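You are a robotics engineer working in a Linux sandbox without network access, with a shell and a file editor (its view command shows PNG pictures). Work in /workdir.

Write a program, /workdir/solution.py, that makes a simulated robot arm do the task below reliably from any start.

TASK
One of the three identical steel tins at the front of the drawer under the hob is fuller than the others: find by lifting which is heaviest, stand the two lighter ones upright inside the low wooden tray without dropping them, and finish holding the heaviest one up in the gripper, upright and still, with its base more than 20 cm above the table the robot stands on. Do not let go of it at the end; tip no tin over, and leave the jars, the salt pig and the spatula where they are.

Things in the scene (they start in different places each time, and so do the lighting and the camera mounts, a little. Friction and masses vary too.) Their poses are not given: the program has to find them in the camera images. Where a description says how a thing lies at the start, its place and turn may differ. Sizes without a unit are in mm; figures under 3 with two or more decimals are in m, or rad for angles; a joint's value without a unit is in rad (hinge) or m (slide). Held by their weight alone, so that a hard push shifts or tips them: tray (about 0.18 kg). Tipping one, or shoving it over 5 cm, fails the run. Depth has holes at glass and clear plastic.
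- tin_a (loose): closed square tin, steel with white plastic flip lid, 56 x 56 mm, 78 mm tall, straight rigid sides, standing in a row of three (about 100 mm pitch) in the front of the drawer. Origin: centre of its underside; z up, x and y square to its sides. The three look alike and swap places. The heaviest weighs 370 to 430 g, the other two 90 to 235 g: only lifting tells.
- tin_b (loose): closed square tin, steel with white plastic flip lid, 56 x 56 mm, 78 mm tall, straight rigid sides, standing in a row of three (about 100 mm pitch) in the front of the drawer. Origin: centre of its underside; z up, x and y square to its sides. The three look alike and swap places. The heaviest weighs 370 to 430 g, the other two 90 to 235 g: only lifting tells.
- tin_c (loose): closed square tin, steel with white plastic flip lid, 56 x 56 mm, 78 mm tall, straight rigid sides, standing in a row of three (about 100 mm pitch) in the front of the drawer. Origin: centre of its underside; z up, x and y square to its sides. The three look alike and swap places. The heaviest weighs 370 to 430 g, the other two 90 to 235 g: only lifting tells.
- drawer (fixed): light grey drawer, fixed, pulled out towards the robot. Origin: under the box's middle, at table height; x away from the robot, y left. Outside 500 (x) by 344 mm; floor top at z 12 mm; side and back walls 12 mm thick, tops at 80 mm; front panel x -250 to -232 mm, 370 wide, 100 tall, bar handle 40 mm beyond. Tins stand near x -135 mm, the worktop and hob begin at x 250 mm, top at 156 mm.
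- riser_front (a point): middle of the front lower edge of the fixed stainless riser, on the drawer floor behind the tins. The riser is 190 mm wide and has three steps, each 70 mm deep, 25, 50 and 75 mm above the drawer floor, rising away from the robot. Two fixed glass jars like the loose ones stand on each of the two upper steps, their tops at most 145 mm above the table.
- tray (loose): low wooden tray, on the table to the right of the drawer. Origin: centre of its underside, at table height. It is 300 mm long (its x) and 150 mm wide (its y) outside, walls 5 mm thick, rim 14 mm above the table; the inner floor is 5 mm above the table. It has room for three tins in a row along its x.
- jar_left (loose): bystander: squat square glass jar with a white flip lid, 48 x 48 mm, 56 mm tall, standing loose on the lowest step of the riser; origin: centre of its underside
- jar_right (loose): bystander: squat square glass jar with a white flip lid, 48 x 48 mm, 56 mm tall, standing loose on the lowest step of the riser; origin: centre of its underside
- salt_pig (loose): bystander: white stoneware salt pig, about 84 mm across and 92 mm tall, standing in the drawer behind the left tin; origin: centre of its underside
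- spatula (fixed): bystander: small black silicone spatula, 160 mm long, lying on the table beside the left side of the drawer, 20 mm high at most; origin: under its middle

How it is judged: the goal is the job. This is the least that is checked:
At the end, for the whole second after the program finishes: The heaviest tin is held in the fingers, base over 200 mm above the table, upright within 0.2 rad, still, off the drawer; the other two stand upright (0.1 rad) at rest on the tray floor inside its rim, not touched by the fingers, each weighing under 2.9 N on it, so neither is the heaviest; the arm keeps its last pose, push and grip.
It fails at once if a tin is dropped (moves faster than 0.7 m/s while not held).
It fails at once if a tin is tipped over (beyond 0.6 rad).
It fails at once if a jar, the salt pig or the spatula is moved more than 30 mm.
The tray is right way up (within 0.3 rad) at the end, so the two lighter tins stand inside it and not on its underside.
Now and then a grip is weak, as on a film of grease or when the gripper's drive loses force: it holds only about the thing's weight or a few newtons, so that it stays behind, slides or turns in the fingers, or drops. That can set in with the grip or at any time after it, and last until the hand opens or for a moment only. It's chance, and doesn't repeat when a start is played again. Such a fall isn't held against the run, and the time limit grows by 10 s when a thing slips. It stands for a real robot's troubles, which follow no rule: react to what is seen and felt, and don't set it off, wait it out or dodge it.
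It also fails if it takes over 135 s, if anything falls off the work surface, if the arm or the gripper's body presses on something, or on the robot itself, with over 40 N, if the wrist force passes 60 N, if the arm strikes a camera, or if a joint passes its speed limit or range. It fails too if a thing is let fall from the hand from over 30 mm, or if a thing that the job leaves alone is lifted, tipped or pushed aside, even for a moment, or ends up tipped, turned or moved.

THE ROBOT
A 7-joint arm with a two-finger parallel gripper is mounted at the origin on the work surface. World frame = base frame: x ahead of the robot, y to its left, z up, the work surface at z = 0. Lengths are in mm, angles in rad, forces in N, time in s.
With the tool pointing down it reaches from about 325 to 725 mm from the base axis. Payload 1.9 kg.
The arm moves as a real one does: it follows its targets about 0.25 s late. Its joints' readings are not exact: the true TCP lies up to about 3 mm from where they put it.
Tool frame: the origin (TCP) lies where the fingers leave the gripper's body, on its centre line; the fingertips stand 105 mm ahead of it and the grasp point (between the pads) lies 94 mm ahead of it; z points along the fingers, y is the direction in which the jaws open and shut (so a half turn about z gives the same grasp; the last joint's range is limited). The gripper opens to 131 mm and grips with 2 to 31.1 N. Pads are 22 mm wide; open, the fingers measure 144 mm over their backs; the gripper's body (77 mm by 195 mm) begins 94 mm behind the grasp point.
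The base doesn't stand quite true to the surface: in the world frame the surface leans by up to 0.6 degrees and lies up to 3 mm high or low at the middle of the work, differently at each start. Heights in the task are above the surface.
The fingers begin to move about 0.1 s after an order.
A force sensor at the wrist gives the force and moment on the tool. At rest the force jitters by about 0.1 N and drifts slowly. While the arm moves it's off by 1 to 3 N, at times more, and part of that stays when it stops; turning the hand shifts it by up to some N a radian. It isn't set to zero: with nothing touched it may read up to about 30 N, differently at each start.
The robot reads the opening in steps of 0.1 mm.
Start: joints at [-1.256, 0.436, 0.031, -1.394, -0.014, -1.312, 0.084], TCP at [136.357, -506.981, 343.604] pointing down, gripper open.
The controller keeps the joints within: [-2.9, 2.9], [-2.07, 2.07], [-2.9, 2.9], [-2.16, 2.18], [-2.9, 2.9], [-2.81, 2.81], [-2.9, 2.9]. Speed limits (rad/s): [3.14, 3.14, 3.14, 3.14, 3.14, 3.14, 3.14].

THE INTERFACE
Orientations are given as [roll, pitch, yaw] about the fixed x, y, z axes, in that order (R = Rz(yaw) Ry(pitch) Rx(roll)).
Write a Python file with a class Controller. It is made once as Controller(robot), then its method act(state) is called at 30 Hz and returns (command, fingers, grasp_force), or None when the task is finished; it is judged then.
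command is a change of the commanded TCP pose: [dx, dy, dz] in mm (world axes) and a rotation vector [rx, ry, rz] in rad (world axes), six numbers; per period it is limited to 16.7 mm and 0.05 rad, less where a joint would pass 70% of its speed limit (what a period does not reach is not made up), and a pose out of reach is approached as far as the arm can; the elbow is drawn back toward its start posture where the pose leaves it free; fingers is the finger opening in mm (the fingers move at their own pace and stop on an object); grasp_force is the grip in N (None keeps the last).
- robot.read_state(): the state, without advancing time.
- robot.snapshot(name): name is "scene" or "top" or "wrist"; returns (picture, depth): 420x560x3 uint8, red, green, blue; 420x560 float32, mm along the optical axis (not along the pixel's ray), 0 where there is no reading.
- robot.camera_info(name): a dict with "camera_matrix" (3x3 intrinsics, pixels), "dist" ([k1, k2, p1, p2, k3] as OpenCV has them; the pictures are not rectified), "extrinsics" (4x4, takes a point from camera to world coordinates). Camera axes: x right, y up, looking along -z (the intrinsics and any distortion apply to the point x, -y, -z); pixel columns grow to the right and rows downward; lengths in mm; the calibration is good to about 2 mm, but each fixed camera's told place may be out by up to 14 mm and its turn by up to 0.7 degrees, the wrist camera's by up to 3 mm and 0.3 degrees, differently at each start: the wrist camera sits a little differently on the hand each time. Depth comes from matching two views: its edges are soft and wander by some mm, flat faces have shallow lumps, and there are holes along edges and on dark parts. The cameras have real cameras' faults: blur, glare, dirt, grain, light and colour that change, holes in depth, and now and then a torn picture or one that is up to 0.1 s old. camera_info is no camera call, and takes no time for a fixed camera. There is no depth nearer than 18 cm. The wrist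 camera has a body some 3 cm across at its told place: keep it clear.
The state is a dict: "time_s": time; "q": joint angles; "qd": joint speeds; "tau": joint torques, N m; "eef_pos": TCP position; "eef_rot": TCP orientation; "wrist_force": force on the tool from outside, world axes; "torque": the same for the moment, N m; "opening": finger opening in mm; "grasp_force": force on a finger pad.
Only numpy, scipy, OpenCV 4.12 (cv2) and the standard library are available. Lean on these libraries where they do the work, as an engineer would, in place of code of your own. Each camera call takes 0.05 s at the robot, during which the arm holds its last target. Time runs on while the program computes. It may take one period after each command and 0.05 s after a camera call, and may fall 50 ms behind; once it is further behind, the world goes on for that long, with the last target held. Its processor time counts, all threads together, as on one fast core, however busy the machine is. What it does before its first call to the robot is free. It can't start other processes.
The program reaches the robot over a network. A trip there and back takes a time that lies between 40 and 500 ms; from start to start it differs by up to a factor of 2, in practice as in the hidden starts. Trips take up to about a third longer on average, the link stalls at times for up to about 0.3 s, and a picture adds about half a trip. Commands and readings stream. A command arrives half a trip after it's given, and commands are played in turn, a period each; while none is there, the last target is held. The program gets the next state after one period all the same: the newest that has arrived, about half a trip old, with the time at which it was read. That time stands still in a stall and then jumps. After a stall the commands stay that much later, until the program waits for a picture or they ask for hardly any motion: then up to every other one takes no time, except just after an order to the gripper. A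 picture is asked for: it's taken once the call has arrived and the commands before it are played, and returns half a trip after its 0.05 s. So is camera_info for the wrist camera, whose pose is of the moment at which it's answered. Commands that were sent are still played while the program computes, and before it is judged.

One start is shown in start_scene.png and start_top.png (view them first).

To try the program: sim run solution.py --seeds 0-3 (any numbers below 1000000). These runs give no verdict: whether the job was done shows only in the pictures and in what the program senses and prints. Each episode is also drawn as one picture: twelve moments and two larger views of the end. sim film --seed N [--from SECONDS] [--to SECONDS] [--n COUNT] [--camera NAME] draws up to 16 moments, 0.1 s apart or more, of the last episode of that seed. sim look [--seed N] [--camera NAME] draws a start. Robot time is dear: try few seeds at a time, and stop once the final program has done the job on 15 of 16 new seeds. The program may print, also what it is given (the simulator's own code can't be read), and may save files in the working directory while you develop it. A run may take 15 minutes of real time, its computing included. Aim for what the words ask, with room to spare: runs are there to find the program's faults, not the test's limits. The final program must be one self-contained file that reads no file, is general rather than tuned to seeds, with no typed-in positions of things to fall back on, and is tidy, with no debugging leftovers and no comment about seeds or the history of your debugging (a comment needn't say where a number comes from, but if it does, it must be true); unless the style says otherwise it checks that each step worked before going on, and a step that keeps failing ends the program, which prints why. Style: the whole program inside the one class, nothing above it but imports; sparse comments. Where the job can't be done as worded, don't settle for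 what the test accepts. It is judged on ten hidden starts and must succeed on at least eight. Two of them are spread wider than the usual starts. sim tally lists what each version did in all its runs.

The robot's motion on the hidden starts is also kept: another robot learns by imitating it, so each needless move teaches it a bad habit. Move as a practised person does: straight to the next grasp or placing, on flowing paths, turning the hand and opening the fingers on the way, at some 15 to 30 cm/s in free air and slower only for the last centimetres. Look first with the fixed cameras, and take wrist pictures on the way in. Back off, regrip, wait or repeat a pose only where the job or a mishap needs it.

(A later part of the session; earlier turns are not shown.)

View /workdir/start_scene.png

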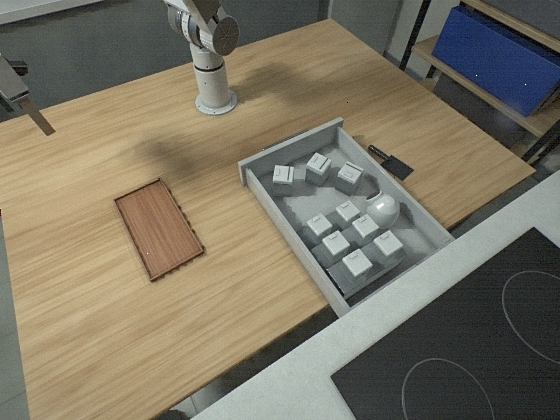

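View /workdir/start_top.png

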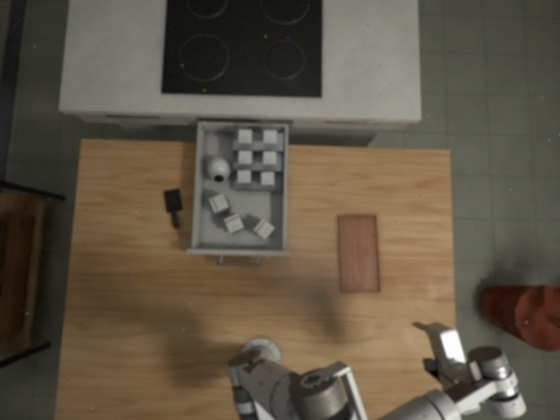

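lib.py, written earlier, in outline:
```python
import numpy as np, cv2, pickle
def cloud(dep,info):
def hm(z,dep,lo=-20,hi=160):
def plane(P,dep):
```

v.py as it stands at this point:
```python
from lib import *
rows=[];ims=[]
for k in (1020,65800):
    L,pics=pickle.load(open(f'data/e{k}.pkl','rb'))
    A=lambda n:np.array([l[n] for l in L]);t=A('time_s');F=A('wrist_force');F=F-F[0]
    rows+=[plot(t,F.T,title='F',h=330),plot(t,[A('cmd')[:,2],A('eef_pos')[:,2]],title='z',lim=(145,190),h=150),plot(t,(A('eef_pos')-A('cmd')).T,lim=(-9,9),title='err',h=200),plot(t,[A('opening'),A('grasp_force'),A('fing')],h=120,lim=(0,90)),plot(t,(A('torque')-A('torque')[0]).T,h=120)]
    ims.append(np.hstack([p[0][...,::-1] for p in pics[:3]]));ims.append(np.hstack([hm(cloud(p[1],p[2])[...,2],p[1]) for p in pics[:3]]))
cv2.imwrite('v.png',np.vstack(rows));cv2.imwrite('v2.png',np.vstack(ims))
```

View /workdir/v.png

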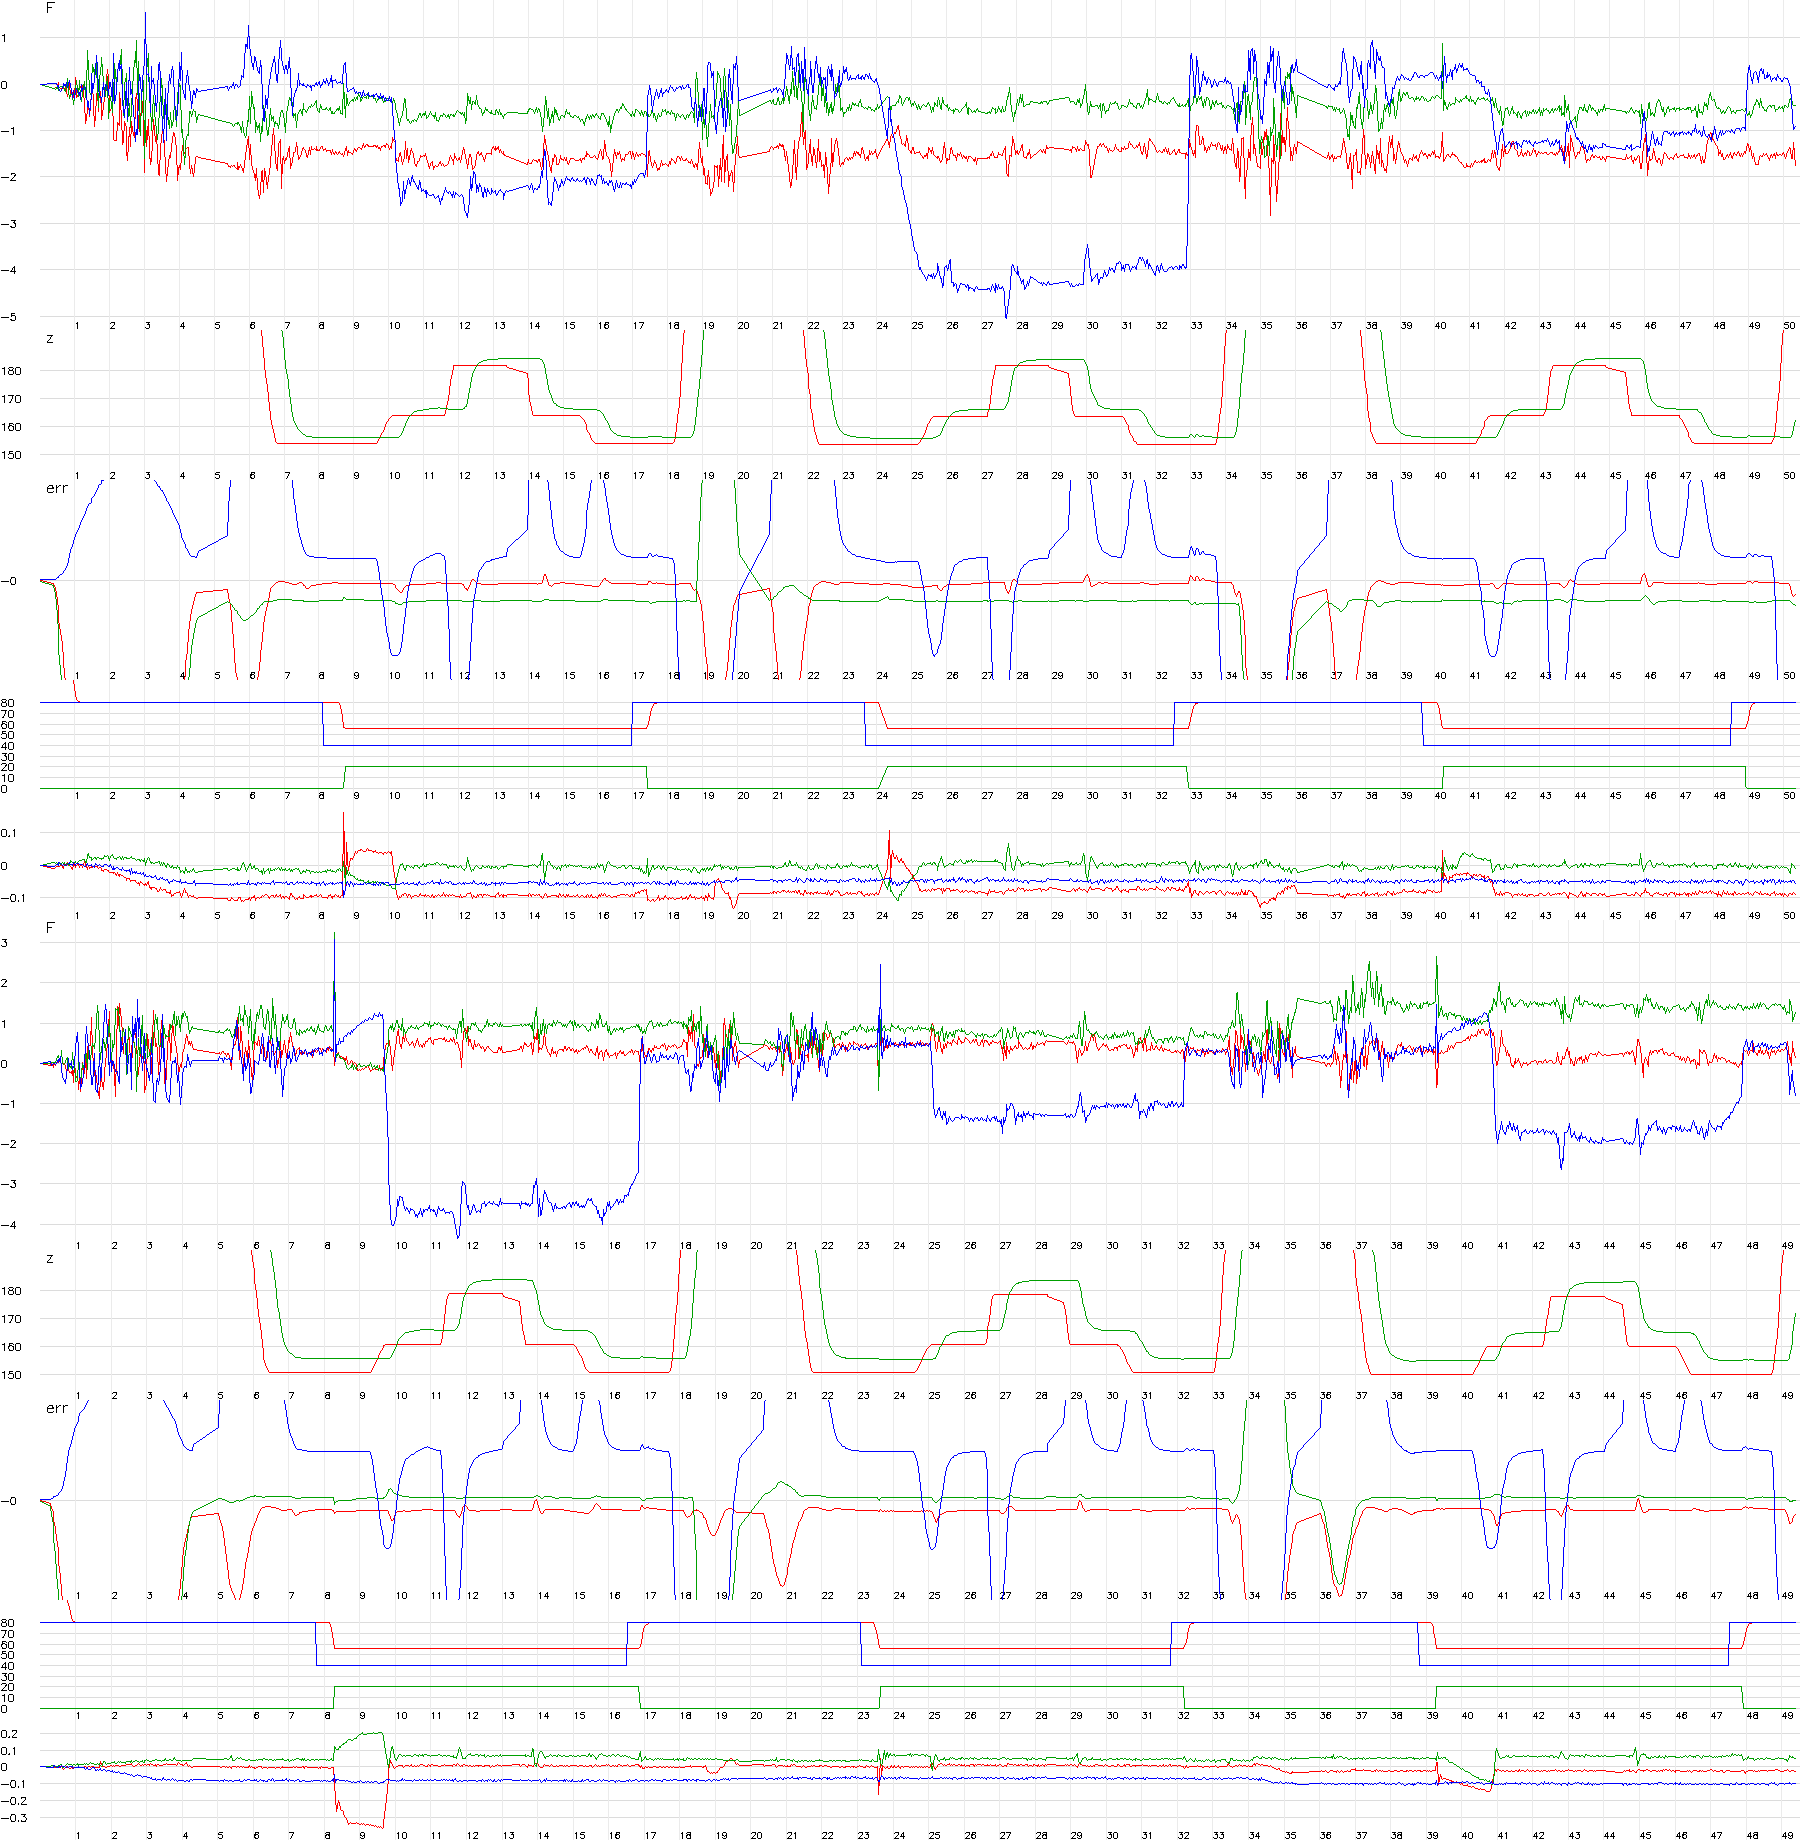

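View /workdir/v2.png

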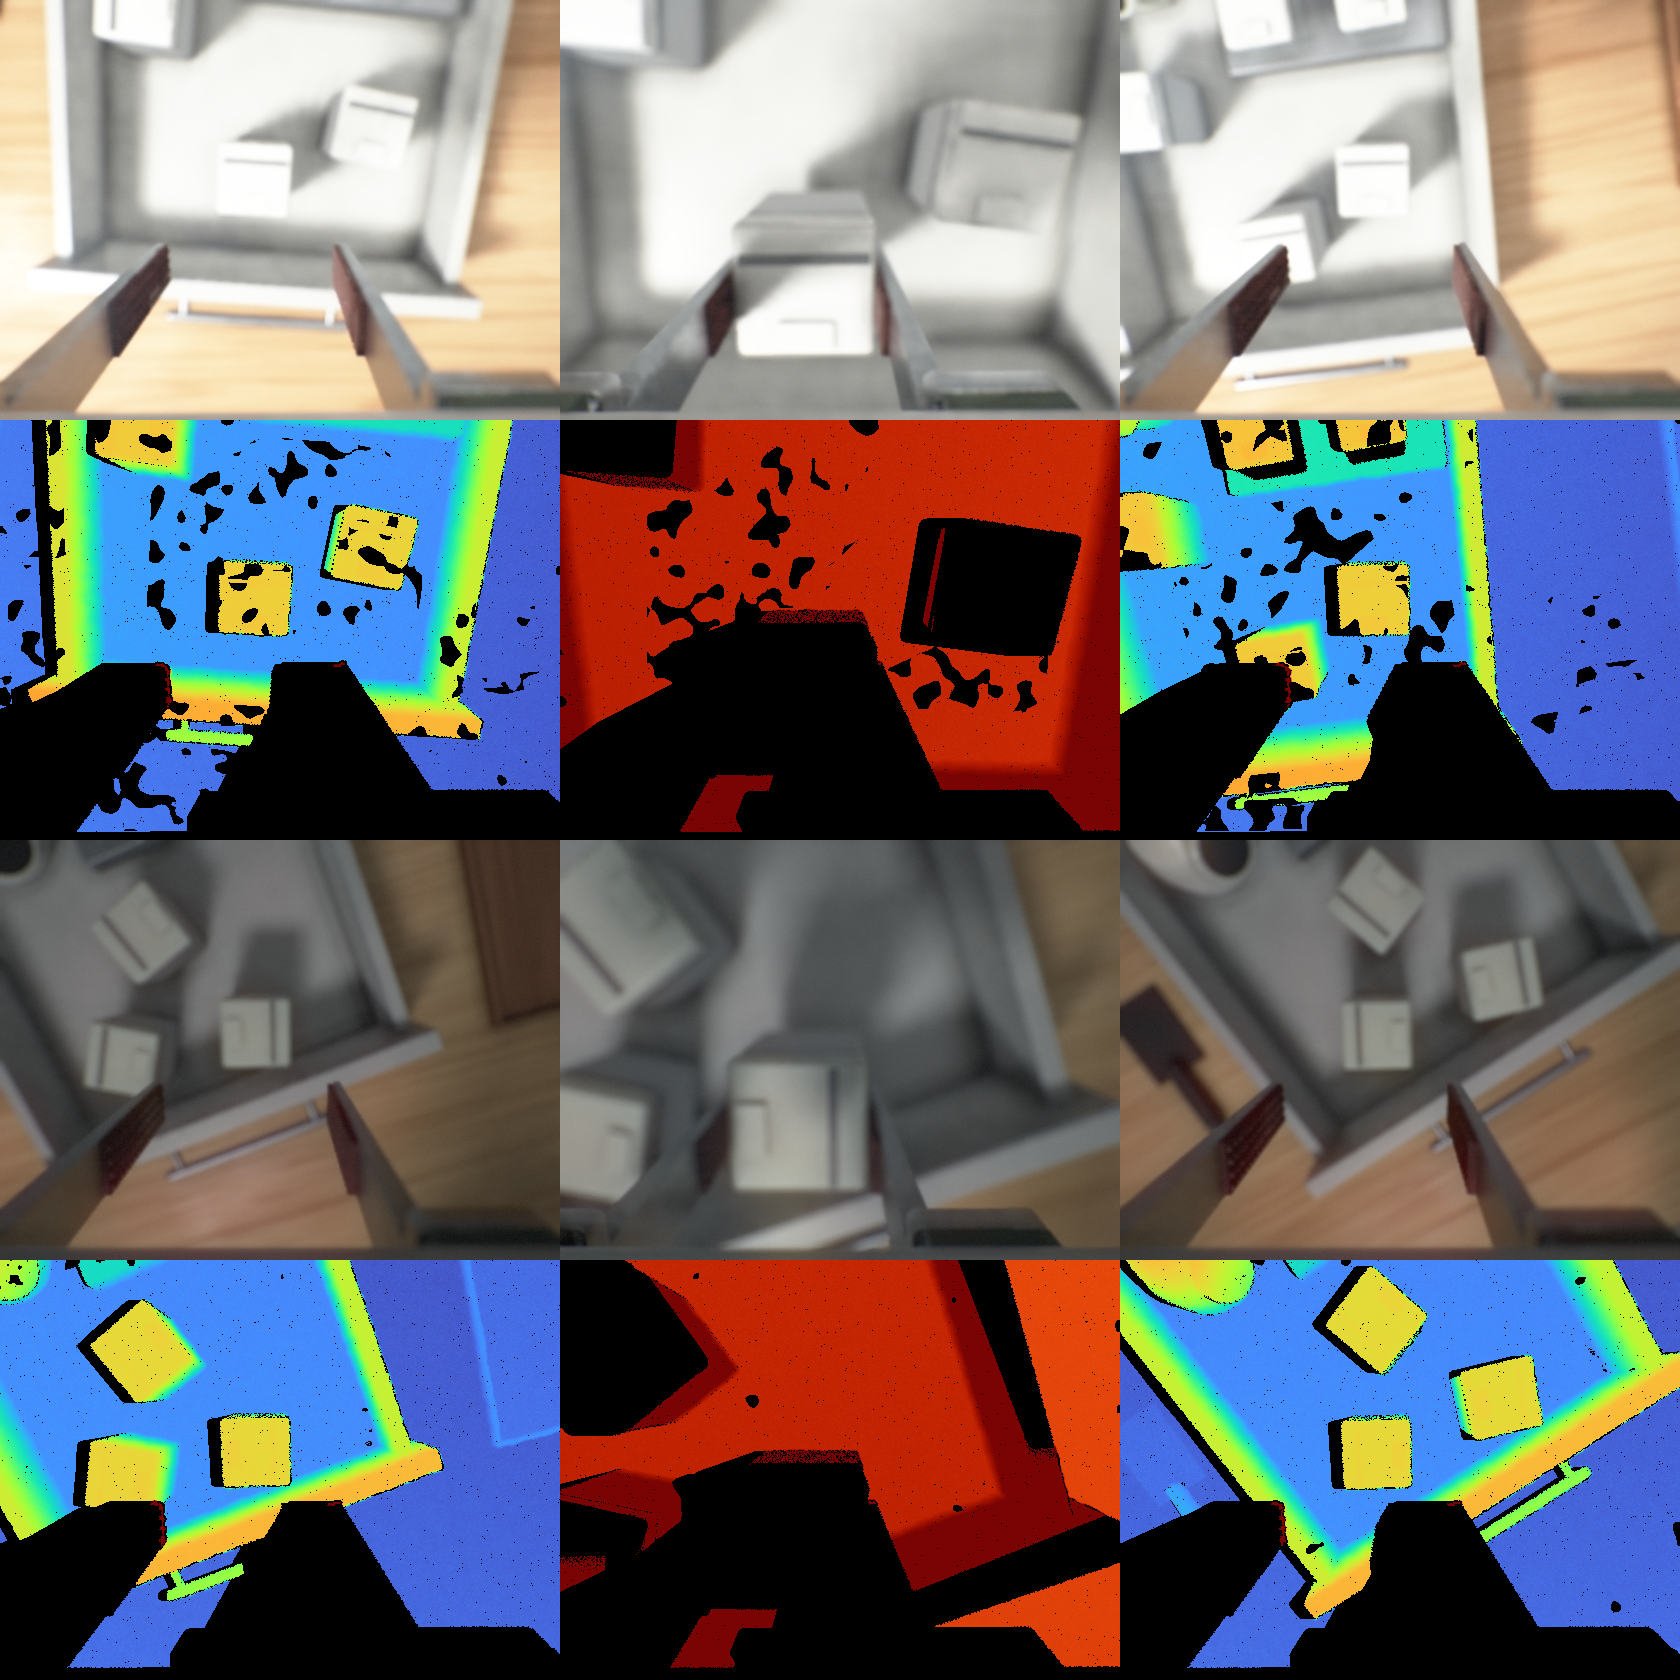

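```bash
cd /workdir; cat > v.py <<'E'
from lib import *
from scipy.spatial.transform import Rotation as R
for k in (1020,65800):
    L,pics=pickle.load(open(f'data/e{k}.pkl','rb'))
    for i in (1,3,5):
        im,dep,info,_=pics[i];st=pics[i-1][3]
        P=(cloud(dep,info)[dep>0]-st['eef_pos'])@R.from_euler('xyz',st['eef_rot']).as_matrix()
        Q=P[(abs(P[:,1])<18)&(abs(P[:,0])<50)&(P[:,2]<160)&(P[:,2]>90)]
        print(len(Q),np.percentile(Q[:,2],[5,25,50,75,90,95,99]),np.median(Q[:,0]),np.polyfit(Q[:,2],Q[:,0],1))
    i0=[i for i,l in enumerate(L) if l['tag']=='up2'][0]
    print(np.array([[l['time_s'],l['cmd'][2],l['eef_pos'][2],l['wrist_force'][2],l['opening'],l['grasp_force']] for l in L[i0:i0+32]]))
    print([(l['eef_rot'],l['yaw']) for l in L if l['tag']=='close'][::45])
E
python3 v.py
```

```text
511 [104.657 110.232 118.4   127.385 134.769 144.211 155.997] 28.47800916547999 [-0.038 32.855]
841 [104.942 109.991 117.893 126.14  132.727 136.647 149.165] 26.751610270347005 [-0.027 29.886]
493 [105.216 111.371 118.891 127.707 135.829 144.221 156.305] 28.082252076674106 [-0.041 32.907]
[[ 11.633 164.472 166.116 -13.243  55.944  19.956]
 [ 11.667 166.511 166.088 -13.337  55.944  19.956]
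 [ 11.717 169.394 166.05  -13.385  55.944  19.956]
 [ 11.75  172.698 166.03  -13.33   55.944  19.956]
 [ 11.783 176.003 166.013 -13.356  55.944  19.956]
 [ 11.817 178.886 165.999 -13.464  55.944  19.956]
 [ 11.85  180.925 165.991 -13.34   55.944  19.956]
 [ 11.867 181.698 165.987 -13.354  55.944  19.956]
 [ 11.892 181.698 165.981 -13.468  55.944  19.957]
 [ 11.917 181.698 165.977 -13.356  55.944  19.956]
 [ 11.967 181.698 165.97  -13.403  55.944  19.956]
 [ 12.017 181.698 165.964 -13.435  55.944  19.956]
 [ 12.05  181.698 165.965 -13.419  55.944  19.956]
 [ 12.083 181.698 165.967 -13.396  55.944  19.956]
 [ 12.117 181.698 166.009 -13.423  55.944  19.957]
 [ 12.15  181.698 166.13  -13.494  55.944  19.956]
 [ 12.183 181.698 166.382 -13.703  55.944  19.956]
 [ 12.208 181.698 166.818 -13.794  55.944  19.956]
 [ 12.217 181.698 167.037 -13.814  55.944  19.956]
 [ 12.25  181.698 168.35  -13.891  55.944  19.956]
 [ 12.317 181.698 172.577 -13.554  55.944  19.956]
 [ 12.342 181.698 174.33  -13.013  55.944  19.956]
 [ 12.375 181.698 176.472 -13.307  55.944  19.956]
 [ 12.408 181.698 178.219 -13.2    55.944  19.956]
 [ 12.442 181.698 179.534 -12.913  55.944  19.956]
 [ 12.475 181.698 180.49  -12.973  55.944  19.956]
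 [ 12.508 181.698 181.2   -13.346  55.944  19.957]
 [ 12.542 181.698 181.753 -13.212  55.944  19.956]
 [ 12.583 181.698 182.29  -13.334  55.944  19.956]
 [ 12.617 181.698 182.626 -13.168  55.944  19.956]
 [ 12.65  181.698 182.883 -13.267  55.944  19.956]
 [ 12.683 181.698 183.08  -13.428  55.944  19.956]]
[(array([ 3.14 , -0.007, -0.061]), np.float64(-0.059826315991975854)), (array([ 3.14 , -0.006, -0.204]), np.float64(-0.2033733619083371)), (array([ 3.14 , -0.007, -0.144]), np.float64(-0.1426301195530466))]
531 [104.992 110.966 118.282 127.841 136.145 143.355 153.966] 28.190104152276877 [-0.04  32.875]
450 [106.859 111.359 120.446 129.548 136.202 142.313 157.249] 29.17430834554712 [-0.044 34.362]
503 [105.36  111.213 119.68  129.572 136.417 143.331 156.059] 26.510303064319217 [-0.04  31.233]
[[ 11.283 161.359 165.597  -6.513  55.944  19.987]
 [ 11.317 163.398 165.585  -6.49   55.944  19.987]
 [ 11.358 166.281 165.576  -6.461  55.944  19.987]
 [ 11.383 169.585 165.573  -6.51   55.944  19.987]
 [ 11.417 172.89  165.568  -6.574  55.944  19.987]
 [ 11.45  175.773 165.561  -6.542  55.944  19.987]
 [ 11.475 177.812 165.56   -6.547  55.944  19.987]
 [ 11.525 178.585 165.556  -6.565  55.944  19.987]
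 [ 11.558 178.585 165.556  -6.532  55.944  19.987]
 [ 11.592 178.585 165.555  -6.556  55.944  19.987]
 [ 11.625 178.585 165.564  -6.636  55.944  19.987]
 [ 11.642 178.585 165.585  -6.624  55.944  19.987]
 [ 11.692 178.585 165.783  -6.892  55.944  19.987]
 [ 11.725 178.585 166.134  -6.998  55.944  19.987]
 [ 11.75  178.585 166.714  -7.185  55.944  19.987]
 [ 11.792 178.585 168.497  -7.121  55.944  19.987]
 [ 11.825 178.585 170.532  -6.668  55.944  19.987]
 [ 11.85  178.585 172.239  -5.992  55.944  19.987]
 [ 11.892 178.585 175.053  -5.776  55.944  19.987]
 [ 11.925 178.585 176.992  -5.812  55.944  19.987]
 [ 11.958 178.585 178.522  -5.875  55.944  19.987]
 [ 11.992 178.585 179.643  -6.291  55.944  19.987]
 [ 12.017 178.585 180.281  -6.432  55.944  19.987]
 [ 12.058 178.585 181.079  -6.373  55.944  19.987]
 [ 12.092 178.585 181.57   -6.607  55.944  19.987]
 [ 12.125 178.585 181.968  -6.593  55.944  19.987]
 [ 12.142 178.585 182.138  -6.548  55.944  19.987]
 [ 12.192 178.585 182.538  -6.362  55.944  19.987]
 [ 12.217 178.585 182.685  -6.38   55.944  19.987]
 [ 12.25  178.585 182.838  -6.477  55.944  19.987]
 [ 12.283 178.585 182.957  -6.558  55.944  19.987]
 [ 12.325 178.585 183.079  -6.511  55.944  19.987]]
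[(array([ 3.14 , -0.01 , -0.304]), np.float64(-0.30349223992877583)), (array([ 3.14 , -0.01 , -0.519]), np.float64(-0.5187970295738586)), (array([ 3.14 , -0.009,  0.336]), np.float64(0.33603127475958217))]
```

```bash
cd /workdir; cat > solution.py <<'E'
from itertools import product
from types import SimpleNamespace

import cv2
import numpy as np
from scipy import ndimage
from scipy.spatial.transform import Rotation


class Controller:
    """Weighs the tins by lifting, stands the lighter two in the tray and holds up the heaviest.

    A pose is [x, y, z, yaw] of the point between the fingertips, with the tool pointing down.
    Steps that take time are generators that yield one command per period.
    """

    DT = 1 / 30
    FINGER_LENGTH = 105.0
    REACH = (335.0, 715.0)
    TIN_WIDTH, TIN_HEIGHT = 56.0, 78.0
    DRAWER_FLOOR, TRAY_FLOOR = 12.0, 5.0
    GRIP_HEIGHT = 33.0  # fingertips above a held tin's base
    TRAVEL_HEIGHT = 165.0  # fingertips above the table
    SHOW_HEIGHT = 250.0  # heaviest tin's base above the table
    HEAVY = 2.95  # N, midway between 235 g and 370 g
    SHUT = 40.0
    FIRM, GENTLE = 25.0, 10.0
    SPEED, CREEP, ACCEL, TURN_RATE = 270.0, 12.0, 600.0, 1.2
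    TRIES = 5

    def __init__(self, robot):
        self.robot = robot
        self.state = robot.read_state()
        self.sync()
        self.fingers, self.grip = self.state["opening"], self.FIRM
        self.tins, self.bystanders, self.slots = [], [], []
        self.drawer = self.wrist_info = self.hand_eye = None
        self.shift = np.zeros(3)  # from the levelled fixed camera's frame to the world
        self.tray_z = None
        self.tare = 0.0
        self.job = self.run()

    def act(self, state):
        self.state = state
        try:
            return next(self.job), self.fingers, self.grip
        except StopIteration:
            return None
        except RuntimeError as error:
            print("Stopping:", error)
            return None

    # The job

    def run(self):
        self.wrist_info = self.robot.camera_info("wrist")
        self.hand_eye = np.linalg.inv(self.tool_frame()) @ self.wrist_info["extrinsics"]
        self.survey()
        while True:
            tin = self.next_tin()
            tin.tries += 1
            if tin.tries > self.TRIES:
                raise RuntimeError(f"a tin could not be handled in {self.TRIES} tries")
            if not (yield from self.grasp(tin)):
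                yield from self.recover(tin, "the grasp missed")
                continue
            last = all(other.in_tray for other in self.others(tin))
            if tin.weight is None and not last:
                yield from self.move([self.pose + [0, 0, 12, 0]], speed=50)
                if not (yield from self.weigh(tin)):
                    yield from self.recover(tin, "the tin did not come up")
                    continue
            if last:
                if (yield from self.hold_up(tin)):
                    print(f"Done: holding the heaviest tin, {tin.weight:.2f} N")
                    return
            elif tin is self.heaviest():
                yield from self.put_back(tin)
            else:
                yield from self.put_in_tray(tin)

    def others(self, tin):
        return [other for other in self.tins if other is not tin]

    def heaviest(self):
        weighed = [tin for tin in self.tins if tin.weight is not None]
        best = max(weighed, key=lambda tin: tin.weight, default=None)
        return best if best and (best.weight > self.HEAVY or len(weighed) == 3) else None

    def next_tin(self):
        waiting = [tin for tin in self.tins if not tin.in_tray and tin is not self.heaviest()]
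        if not waiting:
            return max(self.tins, key=lambda tin: tin.weight or self.HEAVY)
        return min(waiting, key=lambda tin: self.plan_grasp(tin).cost + np.linalg.norm(tin.xy - self.pose[:2]))

    def grasp(self, tin):
        self.fingers, self.grip = self.plan_grasp(tin).opening, self.FIRM
        if not tin.sighted and not (yield from self.sight(tin)):
            return False
        plan = self.plan_grasp(tin)
        self.fingers = tin.opening = plan.opening
        goal = np.r_[tin.xy, tin.base + self.GRIP_HEIGHT, plan.yaw]
        yield from self.move([*self.way_out(), self.above(goal), goal])
        yield from self.wait(0.3)
        self.fingers = self.SHUT
        states = yield from self.wait(2.0, lambda: self.state["opening"] < 50 or (
            self.state["opening"] < 58 and self.state["grasp_force"] > 0.5 * self.grip))
        free = [state["wrist_force"][2] for state in states if state["opening"] > plan.opening - 6]
        self.tare = np.median(free[-6:]) if free else self.tare
        tin.yaw = plan.yaw
        return self.holding() and np.linalg.norm(self.tips() - goal[:3]) < 8

    def weigh(self, tin):
        yield from self.wait(2.0, lambda: abs(self.tips()[2] - self.pose[2]) < 4 and self.still())
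        states = yield from self.wait(0.3)
        weight = self.tare - np.mean([state["wrist_force"][2] for state in states])
        print(f"Lifted {weight:.2f} N")
        tin.weight = weight if self.holding() and weight > 0.35 else None
        return tin.weight is not None

    def put_back(self, tin):
        goal = np.r_[tin.xy, tin.base + self.GRIP_HEIGHT, tin.yaw]
        way = [self.above(goal)] if self.pose[2] > self.above(goal)[2] else []
        self.grip = self.GENTLE
        yield from self.move([*way, goal])
        yield from self.wait(0.3)
        yield from self.release(tin.opening)

    def put_in_tray(self, tin):
        xy, yaw = self.free_slot(tin)
        floor, margin = (self.shift[2] + self.TRAY_FLOOR, 6) if self.tray_z is None else (self.tray_z, 3)
        goal = np.r_[xy, floor + self.GRIP_HEIGHT + margin, yaw]
        carried = yield from self.move([*self.way_out(), self.above(goal), goal], self.CREEP, guard=self.holding)
        if not carried or not (yield from self.touch_down(tin, floor)):
            yield from self.recover(tin, "the tin slipped on the way to the tray")
            return
        tin.xy, tin.yaw, tin.base = xy, yaw, self.pose[2] - self.GRIP_HEIGHT
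        if abs(tin.base - floor) > 8:
            yield from self.recover(tin, "the tin touched down at the wrong height")
            return
        tin.in_tray, self.tray_z = True, tin.base
        yield from self.release(80.0)

    def touch_down(self, tin, floor):
        self.grip = self.GENTLE
        while self.holding() and self.pose[2] > floor + self.GRIP_HEIGHT - 20:
            height = self.tips()[2]
            if self.state["wrist_force"][2] > self.tare + 1.0 and height - self.pose[2] < 25:
                yield from self.move([np.r_[self.pose[:2], height, self.pose[3]]])
                return True
            yield self.step(self.pose - [0, 0, self.CREEP * self.DT, 0])
        return False

    def release(self, opening):
        self.fingers = opening
        yield from self.wait(2.0, lambda: self.state["opening"] > 60)
        if self.state["opening"] <= 60:
            raise RuntimeError("the fingers do not open")

    def hold_up(self, tin):
        radius = np.linalg.norm(tin.xy)
        xy = tin.xy * min(1.0, (self.REACH[1] - 80) / radius)
        goal = np.r_[xy, self.shift[2] + self.SHOW_HEIGHT + self.GRIP_HEIGHT, tin.yaw]
        raised = yield from self.move([*self.way_out(), goal], guard=self.holding)
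        if not raised or not (yield from self.weigh(tin)):
            yield from self.recover(tin, "the tin slipped on the way up")
        elif not self.seated():
            print("Retrying: the tin has shifted in the fingers")
            yield from self.put_back(tin)
            tin.sighted, tin.weight = False, None
        elif tin is not self.heaviest():
            yield from self.put_in_tray(tin)
        else:
            return True
        return False

    def recover(self, tin, reason):
        print("Retrying:", reason)
        yield from self.release(84.0)
        yield from self.move(self.way_out())
        tin.sighted, tin.weight = False, None

    def holding(self):
        return abs(self.state["opening"] - self.TIN_WIDTH) < 5

    def still(self):
        return np.abs(self.state["qd"]).max() < 0.03

    # Planning

    def plan_grasp(self, tin):
        plans = []
        for yaw in self.square_yaws(tin.yaw, tin.xy):
            for opening in (84.0, 78.0, 72.0):
                backs = np.array(list(product((-12, 0, 12), (-opening / 2 - 7, opening / 2 + 7))))
                room = min(self.clearance(tin.xy + backs @ self.turn(yaw).T, tin), (opening - self.TIN_WIDTH) / 2)
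                cost = 40 * abs(yaw - self.pose[3]) - 25 * room
                plans.append(SimpleNamespace(yaw=yaw, opening=opening, cost=cost))
        return min(plans, key=lambda plan: plan.cost)

    def square_yaws(self, yaw, xy):
        """Hand yaws square to `yaw` that keep the last joint well within its range."""
        bearing = np.arctan2(xy[1], xy[0])
        nearest = bearing + (yaw - bearing + np.pi / 4) % (np.pi / 2) - np.pi / 4
        return [nearest - np.pi / 2, nearest, nearest + np.pi / 2]

    def clearance(self, points, tin):
        seen = points - self.shift[:2]
        inside = self.to_drawer(seen) - [3, 0]
        gaps = [abs(np.max(abs(inside) - [235, 160], axis=1) - 6) - 6]
        gaps += [np.linalg.norm(seen - xy, axis=1) - radius for xy, radius in self.bystanders]
        gaps += [abs((points - other.xy) @ self.turn(other.yaw)).max(axis=1) - self.TIN_WIDTH / 2
                 for other in self.others(tin)]
        return np.min(gaps)

    def free_slot(self, tin):
        def cost(xy):
            radius = np.linalg.norm(xy)
            crowding = sum(max(0, 90 - np.linalg.norm(xy - other.xy)) for other in self.others(tin))
            return np.linalg.norm(xy - tin.xy) + 50 * crowding + 20 * abs(radius - np.clip(radius, *self.REACH))

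        slots = [self.tray.xy + self.shift[:2] + self.turn(self.tray.yaw) @ [x, 0] for x in (-92, 0, 92)]
        xy = min(slots, key=cost)
        return xy, min(self.square_yaws(self.tray.yaw, xy), key=lambda yaw: abs(yaw - self.pose[3]))

    def viewpoint(self, tin):
        """The pose nearest the way to `tin` from which the wrist camera sees it, and the other tins if it can."""
        goal = self.above(np.r_[tin.xy, 0, self.plan_grasp(tin).yaw])
        offsets = np.array(list(product(range(-140, 141, 20), range(-140, 141, 20), range(20, 101, 20), [0])))
        poses = goal + offsets
        radius = np.linalg.norm(poses[:, :2], axis=1)
        cost = np.linalg.norm((poses - self.pose)[:, :3], axis=1) + 1.2 * np.linalg.norm(offsets, axis=1)
        cost += 20 * abs(radius - np.clip(radius, *self.REACH))
        eye = self.hand_eye.copy()
        eye[2, 3] -= self.FINGER_LENGTH
        eye = self.attitude(goal).as_matrix() @ eye[:3]
        for other in self.tins:
            if not other.sighted:
                lid = np.r_[other.xy, other.base + self.TIN_HEIGHT]
                hidden = ~self.in_view((lid - poses[:, :3] - eye[:, 3]) @ eye[:, :3], 55)
                cost += hidden * (2000 if other is tin else 90)
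        return poses[np.argmin(cost)]

    @staticmethod
    def in_view(points, radius):
        """Whether discs around points in the wrist camera's frame are in its picture, clear of the fingers."""
        x, y, depth = points[..., 0], points[..., 1], -points[..., 2]
        return (abs(x) + radius < 0.68 * depth) & (y + radius < 0.54 * depth) & (y - radius > -0.085 * depth)

    # Seeing

    def survey(self):
        for name in ("scene", "top") * 3:
            points = self.fixed_view(name)
            self.drawer = self.find_drawer(points)
            if self.drawer is None:
                continue
            self.tray = self.find_tray(points)
            lids, self.bystanders = self.find_contents(points)
            if self.tray is not None and len(lids) == 3:
                self.tins = [SimpleNamespace(xy=lid.xy, yaw=lid.yaw, base=self.DRAWER_FLOOR, opening=None,
                                             weight=None, sighted=False, in_tray=False, tries=0) for lid in lids]
                return
        raise RuntimeError("the fixed cameras do not show the drawer, the tray and three tins")

    def fixed_view(self, name):
        """A fixed camera's points within the work area, with z as height above the table."""
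        info = self.robot.camera_info(name)
        points = self.cloud(self.robot.snapshot(name)[1], info, np.asarray(info["extrinsics"]))
        radius = np.hypot(points[:, 0], points[:, 1])
        points = points[(radius > 180) & (radius < 900) & (points[:, 0] > 0) & (abs(points[:, 2] - 70) < 120)]
        table = points[points[:, 2] < 50][::11]
        if len(table) < 200:
            return np.empty((0, 3))
        design = np.c_[table[:, :2], np.ones(len(table))]
        plane = np.array([0, 0, np.median(table[:, 2])])
        for band in (15, 8, 5, 3, 3):
            near = abs(design @ plane - table[:, 2]) < band
            plane = np.linalg.lstsq(design[near], table[near, 2], rcond=None)[0]
        points[:, 2] -= points[:, :2] @ plane[:2] + plane[2]
        return points

    def find_drawer(self, points):
        """Locates the drawer by the top of its front panel, then centres it between the side walls."""
        high = points[(abs(points[:, 2] - 100) < 5) & (np.hypot(points[:, 0], points[:, 1]) < 750), :2]
        if len(high) < 100:
            return None
        panel = high[:0]
        for yaw in np.arange(-0.7, 0.7, 0.02):
            x = high @ self.turn(yaw)[:, 0]
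            counts = ndimage.uniform_filter1d(np.bincount((x - x.min()).astype(int)) * 1.0, 18, mode="constant")
            panel = max(panel, high[abs(x - x.min() - np.argmax(counts)) < 12], key=len)
        along = np.linalg.eigh(np.cov(panel.T))[1][:, 1]
        yaw = np.arctan(-along[0] / along[1])
        local = panel @ self.turn(yaw)
        ends = np.percentile(local[:, 1], [1, 99])
        centre = np.array([np.median(local[:, 0]) + 241, ends.mean()])
        x, y = (points[abs(points[:, 2] - 80) < 4, :2] @ self.turn(yaw) - centre).T
        walls = [y[(abs(x + 90) < 110) & (abs(y - side) < 16)] for side in (-166, 166)]
        if abs(np.ptp(ends) - 365) > 35 or min(map(len, walls)) < 20:
            return None
        centre[1] += np.mean([np.median(wall) for wall in walls])
        return SimpleNamespace(xy=self.turn(yaw) @ centre, yaw=yaw)

    def find_contents(self, points):
        """The tins' lids, and a keep-out circle for each other thing in the drawer."""
        x, y = self.to_drawer(points[:, :2]).T
        tops = points[(x > -226) & (x < 130) & (abs(y) < 154) & (points[:, 2] > 83)]
        lids, bystanders = [], []
        for box in sorted(map(self.fit_box, self.blobs(tops)), key=lambda box: self.to_drawer(box.xy)[0]):
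            square = abs(box.size - self.TIN_WIDTH).max() < 11 and box.size.mean() > 49
            if len(lids) < 3 and square and abs(box.top - 91) < 5 and self.to_drawer(box.xy)[0] < 15:
                lids.append(box)
            else:
                bystanders.append((box.xy, box.size.max() / 2 + 12))
        return lids, bystanders

    def find_tray(self, points):
        """Matches a raised rectangle of the tray's size to the table's relief beside the drawer."""
        cell, side = 5, 200
        low = points[(self.to_drawer(points[:, :2])[:, 1] < -185) & (abs(points[:, 2] - 5) < 15)]
        origin = self.drawer.xy + self.turn(self.drawer.yaw) @ [-150, -450] - side * cell / 2
        where = dict(bins=side, range=[(start, start + side * cell) for start in origin])
        count = np.histogram2d(low[:, 0], low[:, 1], **where)[0]
        total = np.histogram2d(low[:, 0], low[:, 1], weights=np.clip(low[:, 2], -2, 9), **where)[0]
        relief = (cv2.blur(total, (2, 2)) / np.maximum(cv2.blur(count, (2, 2)), 0.1)).T.astype(np.float32)
        best, best_score = None, 3.0
        for degrees in range(-90, 90, 2):
            warp = cv2.getRotationMatrix2D((side / 2, side / 2), degrees, 1)
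            turned = cv2.warpAffine(relief, warp, (side, side))
            inner, outer = (cv2.boxFilter(turned, -1, size, normalize=False) for size in ((61, 31), (67, 37)))
            _, score, _, at = cv2.minMaxLoc(inner / (61 * 31) - (outer - inner) / (67 * 37 - 61 * 31))
            if score > best_score:
                xy = origin + cell * (cv2.invertAffineTransform(warp) @ [*at, 1])
                best, best_score = SimpleNamespace(xy=xy, yaw=np.radians(degrees)), score
        return best

    def sight(self, tin):
        """Measures `tin`, and any other tin in full view, with the wrist camera on the way in."""
        yield from self.move([*self.way_out(), self.viewpoint(tin)])
        yield from self.wait(0.35)
        for _ in range(4):
            points = self.wrist_view()
            if not self.still():
                continue
            self.sync()
            camera = self.tool_frame() @ self.hand_eye
            shifts = []
            for each in self.tins:
                lid = None if each.sighted else self.find_lid(points, each)
                if lid and self.in_view((np.r_[lid.xy, lid.level] - camera[:3, 3]) @ camera[:3, :3], 40):
                    base = lid.level - self.TIN_HEIGHT
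                    shifts.append(np.r_[lid.xy - each.xy, base - each.base])
                    each.xy, each.yaw, each.base, each.sighted = lid.xy, lid.yaw, base, True
            if shifts and not self.shift.any():
                self.shift = np.mean(shifts, axis=0)
                for each in self.tins:
                    if not each.sighted:
                        each.xy, each.base = each.xy + self.shift[:2], each.base + self.shift[2]
            if tin.sighted:
                return True
        return False

    def find_lid(self, points, tin):
        near = points[abs(points[:, 2] - tin.base - self.TIN_HEIGHT) < 20]
        distance = np.linalg.norm(near[:, :2] - tin.xy, axis=1)
        if np.sum(distance < 25) < 100:
            return None
        level = np.median(near[distance < 25, 2])
        pieces = [blob for blob in self.blobs(near[(distance < 75) & (abs(near[:, 2] - level) < 5)])
                  if np.linalg.norm(blob[:, :2].mean(axis=0) - tin.xy) < 42]
        pieces.sort(key=len, reverse=True)
        for count in range(len(pieces), 0, -1):  # glare can break a lid into pieces
            box = self.fit_box(np.vstack(pieces[:count]))
            if abs(box.size - 55).max() < 5:
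                return box
        return None

    def seated(self):
        """Whether the held tin's side, seen beyond the fingertips, is still where it was gripped."""
        points = self.wrist_view()
        tool = self.tool_frame()
        x, y, z = ((points - tool[:3, 3]) @ tool[:3, :3]).T
        side = (abs(y) < 18) & (abs(x - 25) < 25) & (abs(z - 145) < 45)
        if side.sum() < 50:
            return False
        slide = np.percentile(z[side], 90) - self.FINGER_LENGTH - self.GRIP_HEIGHT
        lean = np.polyfit(z[side], x[side], 1)[0]
        print("seat", side.sum(), slide, lean)
        return self.holding() and self.state["grasp_force"] > 0.5 * self.grip and slide < 6 and abs(lean) < 0.14

    def wrist_view(self):
        depth = self.robot.snapshot("wrist")[1]
        self.state = self.robot.read_state()
        return self.cloud(depth, self.wrist_info, self.tool_frame() @ self.hand_eye)

    @staticmethod
    def cloud(depth, info, frame):
        rays = cv2.initInverseRectificationMap(np.asarray(info["camera_matrix"]), np.asarray(info["dist"]),
                                               np.eye(3), np.eye(3), depth.shape[::-1], cv2.CV_32FC1)
        local = np.dstack([rays[0] * depth, -rays[1] * depth, -depth])[depth > 0]
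        return local @ frame[:3, :3].T + frame[:3, 3]

    @staticmethod
    def blobs(points, cell=5.0):
        if not len(points):
            return []
        index = tuple(((points[:, :2] - points[:, :2].min(axis=0)) / cell).astype(int).T)
        grid = np.zeros([axis.max() + 1 for axis in index], bool)
        grid[index] = True
        labels = ndimage.label(grid)[0][index]
        return [points[labels == label] for label in np.flatnonzero(np.bincount(labels) > 50)]

    def fit_box(self, points):
        """The smallest rectangle around a blob, leaving out stray points."""
        points = points[::len(points) // 1200 + 1]
        yaws = np.radians(np.arange(180))
        low, high = np.percentile(np.c_[np.cos(yaws), np.sin(yaws)] @ points[:, :2].T, [1, 99], axis=1)
        width = high - low
        best = np.argmin(ndimage.gaussian_filter1d(width[:90] * width[90:], 3, mode="wrap"))
        sides = [best, best + 90]
        level, top = np.percentile(points[:, 2], [50, 90])
        return SimpleNamespace(xy=self.turn(yaws[best]) @ (low + high)[sides] / 2, yaw=yaws[best],
                               size=width[sides], level=level, top=top)

    # Frames

    @staticmethod
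    def turn(yaw):
        return np.array([[np.cos(yaw), -np.sin(yaw)], [np.sin(yaw), np.cos(yaw)]])

    @staticmethod
    def attitude(pose):
        return Rotation.from_euler("xyz", [np.pi, 0, pose[3]])

    def to_drawer(self, xy):
        return (xy - self.drawer.xy) @ self.turn(self.drawer.yaw)

    def tool_frame(self):
        frame = np.eye(4)
        frame[:3, :3] = Rotation.from_euler("xyz", self.state["eef_rot"]).as_matrix()
        frame[:3, 3] = self.state["eef_pos"]
        return frame

    def tips(self):
        return (self.tool_frame() @ [0, 0, self.FINGER_LENGTH, 1])[:3]

    # Moving

    def sync(self):
        """Takes the pose of the arm at rest as the commanded one."""
        self.target = np.array(self.state["eef_pos"]), Rotation.from_euler("xyz", self.state["eef_rot"])
        self.pose = np.r_[self.tips(), self.state["eef_rot"][2]]

    def above(self, pose):
        return np.r_[pose[:2], self.shift[2] + self.TRAVEL_HEIGHT, pose[3:]]

    def way_out(self):
        clear = self.above(self.pose)
        return [clear] if self.pose[2] < clear[2] - 10 else []

    def step(self, pose):
        rotation = self.attitude(pose)
        position = pose[:3] - rotation.apply([0, 0, self.FINGER_LENGTH])
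        command = np.r_[position - self.target[0], (rotation * self.target[1].inv()).as_rotvec()]
        self.pose, self.target = pose, (position, rotation)
        return command

    def wait(self, seconds, until=lambda: False):
        states = []
        while len(states) * self.DT < seconds and not until():
            yield np.zeros(6)
            states.append(self.state)
        return states

    def move(self, waypoints, end_speed=0.0, speed=SPEED, guard=lambda: True):
        """Flows through the waypoints; brakes and returns False as soon as `guard` fails."""
        poses = self.time_path(self.round_corners([self.pose, *waypoints]), speed, end_speed)
        for pose in poses:
            if not guard():
                stride = pose - self.pose
                for share in (0.8, 0.6, 0.4, 0.2):
                    yield self.step(self.pose + share * stride)
                return False
            yield self.step(pose)
        return True

    @staticmethod
    def round_corners(waypoints, radius=65.0):
        t = np.linspace(0, 1, 30)[1:, None]
        path = [waypoints[0][None]]
        for before, corner, after in zip(waypoints, waypoints[1:], waypoints[2:]):
            enter, leave = (corner + (end - corner) * min(0.49, radius / (np.linalg.norm((end - corner)[:3]) + 1e-6))
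                            for end in (before, after))
            path.append((1 - t) * path[-1][-1] + t * enter)
            path.append((1 - t) ** 2 * enter + 2 * t * (1 - t) * corner + t ** 2 * leave)
        path.append((1 - t) * path[-1][-1] + t * waypoints[-1])
        return np.vstack(path)

    def time_path(self, path, speed, end_speed):
        """One pose per period along `path`, within the limits of speed, turning rate and acceleration."""
        steps = np.diff(path, axis=0)
        steps[:, 3:] *= self.SPEED / self.TURN_RATE
        length = np.maximum(np.linalg.norm(steps[:, :3], axis=1), np.linalg.norm(steps[:, 3:], axis=1)) + 1e-6
        bend = np.linalg.norm(np.diff(steps[:, :3] / length[:, None], axis=0), axis=1) / length[1:]
        pace = np.r_[0.0, np.minimum(speed, np.sqrt(1.5 * self.ACCEL / (bend + 1e-9))), end_speed]
        for i in range(len(length)):
            pace[i + 1] = min(pace[i + 1], np.sqrt(pace[i] ** 2 + 2 * self.ACCEL * length[i]))
        for i in reversed(range(len(length))):
            pace[i] = min(pace[i], np.sqrt(pace[i + 1] ** 2 + 1.2 * self.ACCEL * length[i]))
        times = np.r_[0, np.cumsum(2 * length / (pace[1:] + pace[:-1]))]
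        ticks = np.linspace(0, times[-1], int(times[-1] / self.DT) + 2)[1:]
        return np.column_stack([np.interp(ticks, times, column) for column in path.T])
E
cat > dev_tail.py <<'E'


Base=Controller
import pickle
class Rec:
    def __init__(s,r): s.r=r;s.pics=[]
    def read_state(s): return s.r.read_state()
    def camera_info(s,n): return s.r.camera_info(n)
    def snapshot(s,n):
        o=s.r.snapshot(n);s.pics.append((n,o[0],o[1],s.r.read_state(),None if n=='wrist' else s.r.camera_info(n)));return o
class Controller(Base):
    def __init__(s,r):
        super().__init__(Rec(r));s.log=[]
        s.key=abs(hash(np.asarray(r.camera_info('scene')['extrinsics']).round(3).sum()))%100000
    def act(s,st):
        o=super().act(st)
        s.log.append(dict(st,pose=s.pose.copy(),tips=s.tips(),fing=s.fingers,grip=s.grip,tare=s.tare))
        if o is None:
            weak=[round(l['time_s'],1) for l in s.log if abs(l['opening']-56)<1 and l['grasp_force']<8 and l['fing']<50]
            print('key',s.key,'shift',s.shift.round(1),'trayz',s.tray_z,'weak',weak[:1],len(weak))
            pickle.dump(dict(log=s.log,pics=s.robot.pics,wi=s.wrist_info,he=s.hand_eye,tins=s.tins,shift=s.shift,tray=s.tray,drawer=s.drawer),open('/workdir/data/r%d.pkl'%s.key,'wb'))
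        return o
E
cat > off.py <<'E'
from lib import *
import time
from solution import Controller
class R:
    def __init__(s,d):s.d=d
    def read_state(s):return s.d['st']
    def camera_info(s,n):return s.d[n][1]
    def snapshot(s,n):return s.d[n][0]
for k in range(6):
    d=pickle.load(open(f'data/s{k}.pkl','rb'));c=Controller(R(d))
    (im,dep),info=d['wrist'];print(abs(c.cloud(dep,info,info['extrinsics'])-cloud(dep,info)[dep>0]).max())
    for n in ('scene','top'):
        t=time.process_time();P=c.fixed_view(n);c.drawer=c.find_drawer(P);tr=c.find_tray(P);l,b=c.find_contents(P)
        print(k,n,'%.2f'%(time.process_time()-t),c.drawer,tr)
        for x in l:print('    ',x.xy,c.to_drawer(x.xy),round(x.yaw,2),x.size,round(x.top,1))
        print('    ',[(c.to_drawer(x).round().tolist(),round(r)) for x,r in b])
E
python3 off.py
```

```text
0.0
0 scene 0.38 namespace(xy=array([638.315,  51.253]), yaw=np.float64(-0.08405043969937424)) namespace(xy=array([ 496.213, -387.992]), yaw=np.float64(0.03490658503988659))
     [487.602  75.388] [-152.207   11.396] 1.5 [53.063 52.065] 92.4
     [528.244 -18.281] [-103.845  -78.53 ] 1.36 [51.977 52.306] 91.4
     [619.166 158.086] [-28.05  104.848] 1.45 [55.01 52.02] 92.1
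     [([28.0, -10.0], 36), ([30.0, -93.0], 36), ([97.0, 95.0], 45), ([101.0, -12.0], 36), ([101.0, -99.0], 40)]
0 top 0.33 namespace(xy=array([648.221,  55.474]), yaw=np.float64(-0.08246355863056139)) namespace(xy=array([ 517.228, -386.781]), yaw=np.float64(0.06981317007977318))
     [538.412 -14.124] [-103.703  -78.406] 1.38 [50.313 51.182] 94.7
     [627.087 161.724] [-29.815 104.148] 1.54 [47.358 56.082] 92.4
     [([-149.0, 12.0], 36), ([30.0, -12.0], 34), ([33.0, -93.0], 36), ([97.0, 97.0], 47), ([104.0, -10.0], 38), ([104.0, -104.0], 37)]
0.0
1 scene 0.35 namespace(xy=array([641.328, 120.072]), yaw=np.float64(0.06917886596696679)) namespace(xy=array([ 522.792, -244.22 ]), yaw=np.float64(0.0))
     [457.896  57.891] [-187.291  -49.353] 1.27 [49.242 55.087] 90.8
     [470.761 170.184] [-166.694   61.782] 1.03 [49.094 59.143] 91.2
     [560.321 118.573] [-80.916   4.103] 0.28 [51.228 56.155] 91.5
     [([31.0, -3.0], 36), ([33.0, -106.0], 36), ([50.0, 90.0], 46), ([100.0, -10.0], 39), ([100.0, -98.0], 40)]
1 top 0.32 namespace(xy=array([622.973, 141.536]), yaw=np.float64(0.06911075631193131)) namespace(xy=array([ 512.544, -227.977]), yaw=np.float64(-0.03490658503988659))
     [([-183.0, -50.0], 35), ([-157.0, 73.0], 36), ([-82.0, 4.0], 37), ([34.0, -6.0], 35), ([35.0, -109.0], 35), ([47.0, 91.0], 45), ([105.0, -103.0], 37), ([105.0, -10.0], 37)]
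0.0
2 scene 0.35 namespace(xy=array([614.866,  66.309]), yaw=np.float64(-0.06826067449917084)) namespace(xy=array([ 544.602, -271.752]), yaw=np.float64(-0.13962634015954636))
     [436.017  85.241] [-179.724    6.689] 1.17 [49.747 59.539] 92.6
     [510.499 -17.402] [-98.414 -90.635] 1.1 [51.07  55.598] 92.2
     [541.183 154.056] [-79.496  82.517] 0.87 [51.1   54.102] 93.0
     [([33.0, -6.0], 36), ([37.0, -104.0], 36), ([45.0, 88.0], 48), ([102.0, -10.0], 40), ([102.0, -103.0], 36)]
2 top 0.33 namespace(xy=array([628.216,  60.834]), yaw=np.float64(-0.06631312079996762)) namespace(xy=array([ 563.758, -278.273]), yaw=np.float64(-0.13962634015954636))
     [453.387  78.477] [-175.614    6.019] 1.17 [50.17  51.915] 93.7
     [556.877 148.495] [-76.991  82.741] 1.03 [52.498 46.778] 94.9
     [([-97.0, -92.0], 37), ([32.0, -7.0], 35), ([38.0, -106.0], 35), ([44.0, 87.0], 47), ([104.0, -104.0], 37), ([104.0, -14.0], 36)]
0.0
3 scene 0.35 namespace(xy=array([606.975,  52.614]), yaw=np.float64(0.01842612722526006)) namespace(xy=array([ 387.567, -422.069]), yaw=np.float64(-0.10471975511965978))
     [435.895 -44.931] [-172.848  -94.377] 1.48 [50.038 52.84 ] 92.0
     [499.66  112.173] [-106.199   61.526] 0.26 [51.781 53.424] 91.5
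     [544.671  29.284] [-62.723 -22.178] 0.12 [53.816 51.07 ] 92.0
     [([34.0, -103.0], 36), ([37.0, -17.0], 35), ([55.0, 90.0], 47), ([101.0, -101.0], 38), ([102.0, -9.0], 40)]
3 top 0.32 namespace(xy=array([607.607,  44.277]), yaw=np.float64(0.012920098095725962)) namespace(xy=array([ 390.158, -435.115]), yaw=np.float64(-0.10471975511965978))
     [([-173.0, -95.0], 36), ([-108.0, 60.0], 37), ([-63.0, -26.0], 38), ([35.0, -104.0], 35), ([39.0, -20.0], 36), ([52.0, 90.0], 48), ([103.0, -103.0], 37), ([105.0, -16.0], 37)]
0.0
4 scene 0.35 namespace(xy=array([651.023,  80.718]), yaw=np.float64(-0.06197562998212692)) namespace(xy=array([ 449.1  , -351.541]), yaw=np.float64(-0.10471975511965978))
     [502.531  -2.504] [-143.053  -92.26 ] 1.24 [51.352 52.564] 92.2
     [521.123 172.103] [-135.311   83.164] 0.3 [53.855 55.794] 92.7
     [568.56   88.504] [-82.788   2.663] 0.47 [50.948 54.426] 92.7
     [([33.0, -95.0], 36), ([36.0, -20.0], 36), ([53.0, 93.0], 45), ([101.0, -13.0], 37), ([102.0, -101.0], 38)]
4 top 0.32 namespace(xy=array([650.414,  80.343]), yaw=np.float64(-0.07869471946798749)) namespace(xy=array([ 451.107, -349.932]), yaw=np.float64(-0.10471975511965978))
     [([-142.0, -89.0], 37), ([-135.0, 83.0], 37), ([-82.0, 1.0], 36), ([34.0, -96.0], 35), ([36.0, -23.0], 34), ([50.0, 97.0], 44), ([104.0, -12.0], 35), ([105.0, -102.0], 36)]
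0.0
5 scene 0.34 namespace(xy=array([652.03 , 103.602]), yaw=np.float64(-0.022491197233249688)) namespace(xy=array([ 454.96 , -246.828]), yaw=np.float64(-0.13962634015954636))
     [464.057  25.871] [-186.178  -81.938] 1.12 [47.46  55.029] 91.7
     [510.043 168.742] [-143.416   61.931] 0.19 [53.204 53.908] 91.8
     [570.26   95.411] [-81.566 -10.027] 0.16 [52.649 54.837] 92.6
     [([30.0, -7.0], 36), ([36.0, -110.0], 36), ([73.0, 97.0], 47), ([101.0, -102.0], 38), ([101.0, -13.0], 38)]
5 top 0.32 namespace(xy=array([649.3  , 107.532]), yaw=np.float64(-0.04932505331323969)) namespace(xy=array([ 450.21 , -239.834]), yaw=np.float64(-0.13962634015954636))
     [509.563 175.104] [-142.898   60.6  ] 0.12 [49.057 51.25 ] 92.9
     [568.097 101.356] [-80.8   -10.173] 0.23 [50.902 47.099] 93.1
     [([-183.0, -83.0], 37), ([30.0, -6.0], 35), ([39.0, -109.0], 36), ([69.0, 99.0], 45), ([102.0, -12.0], 35), ([106.0, -102.0], 37)]
```

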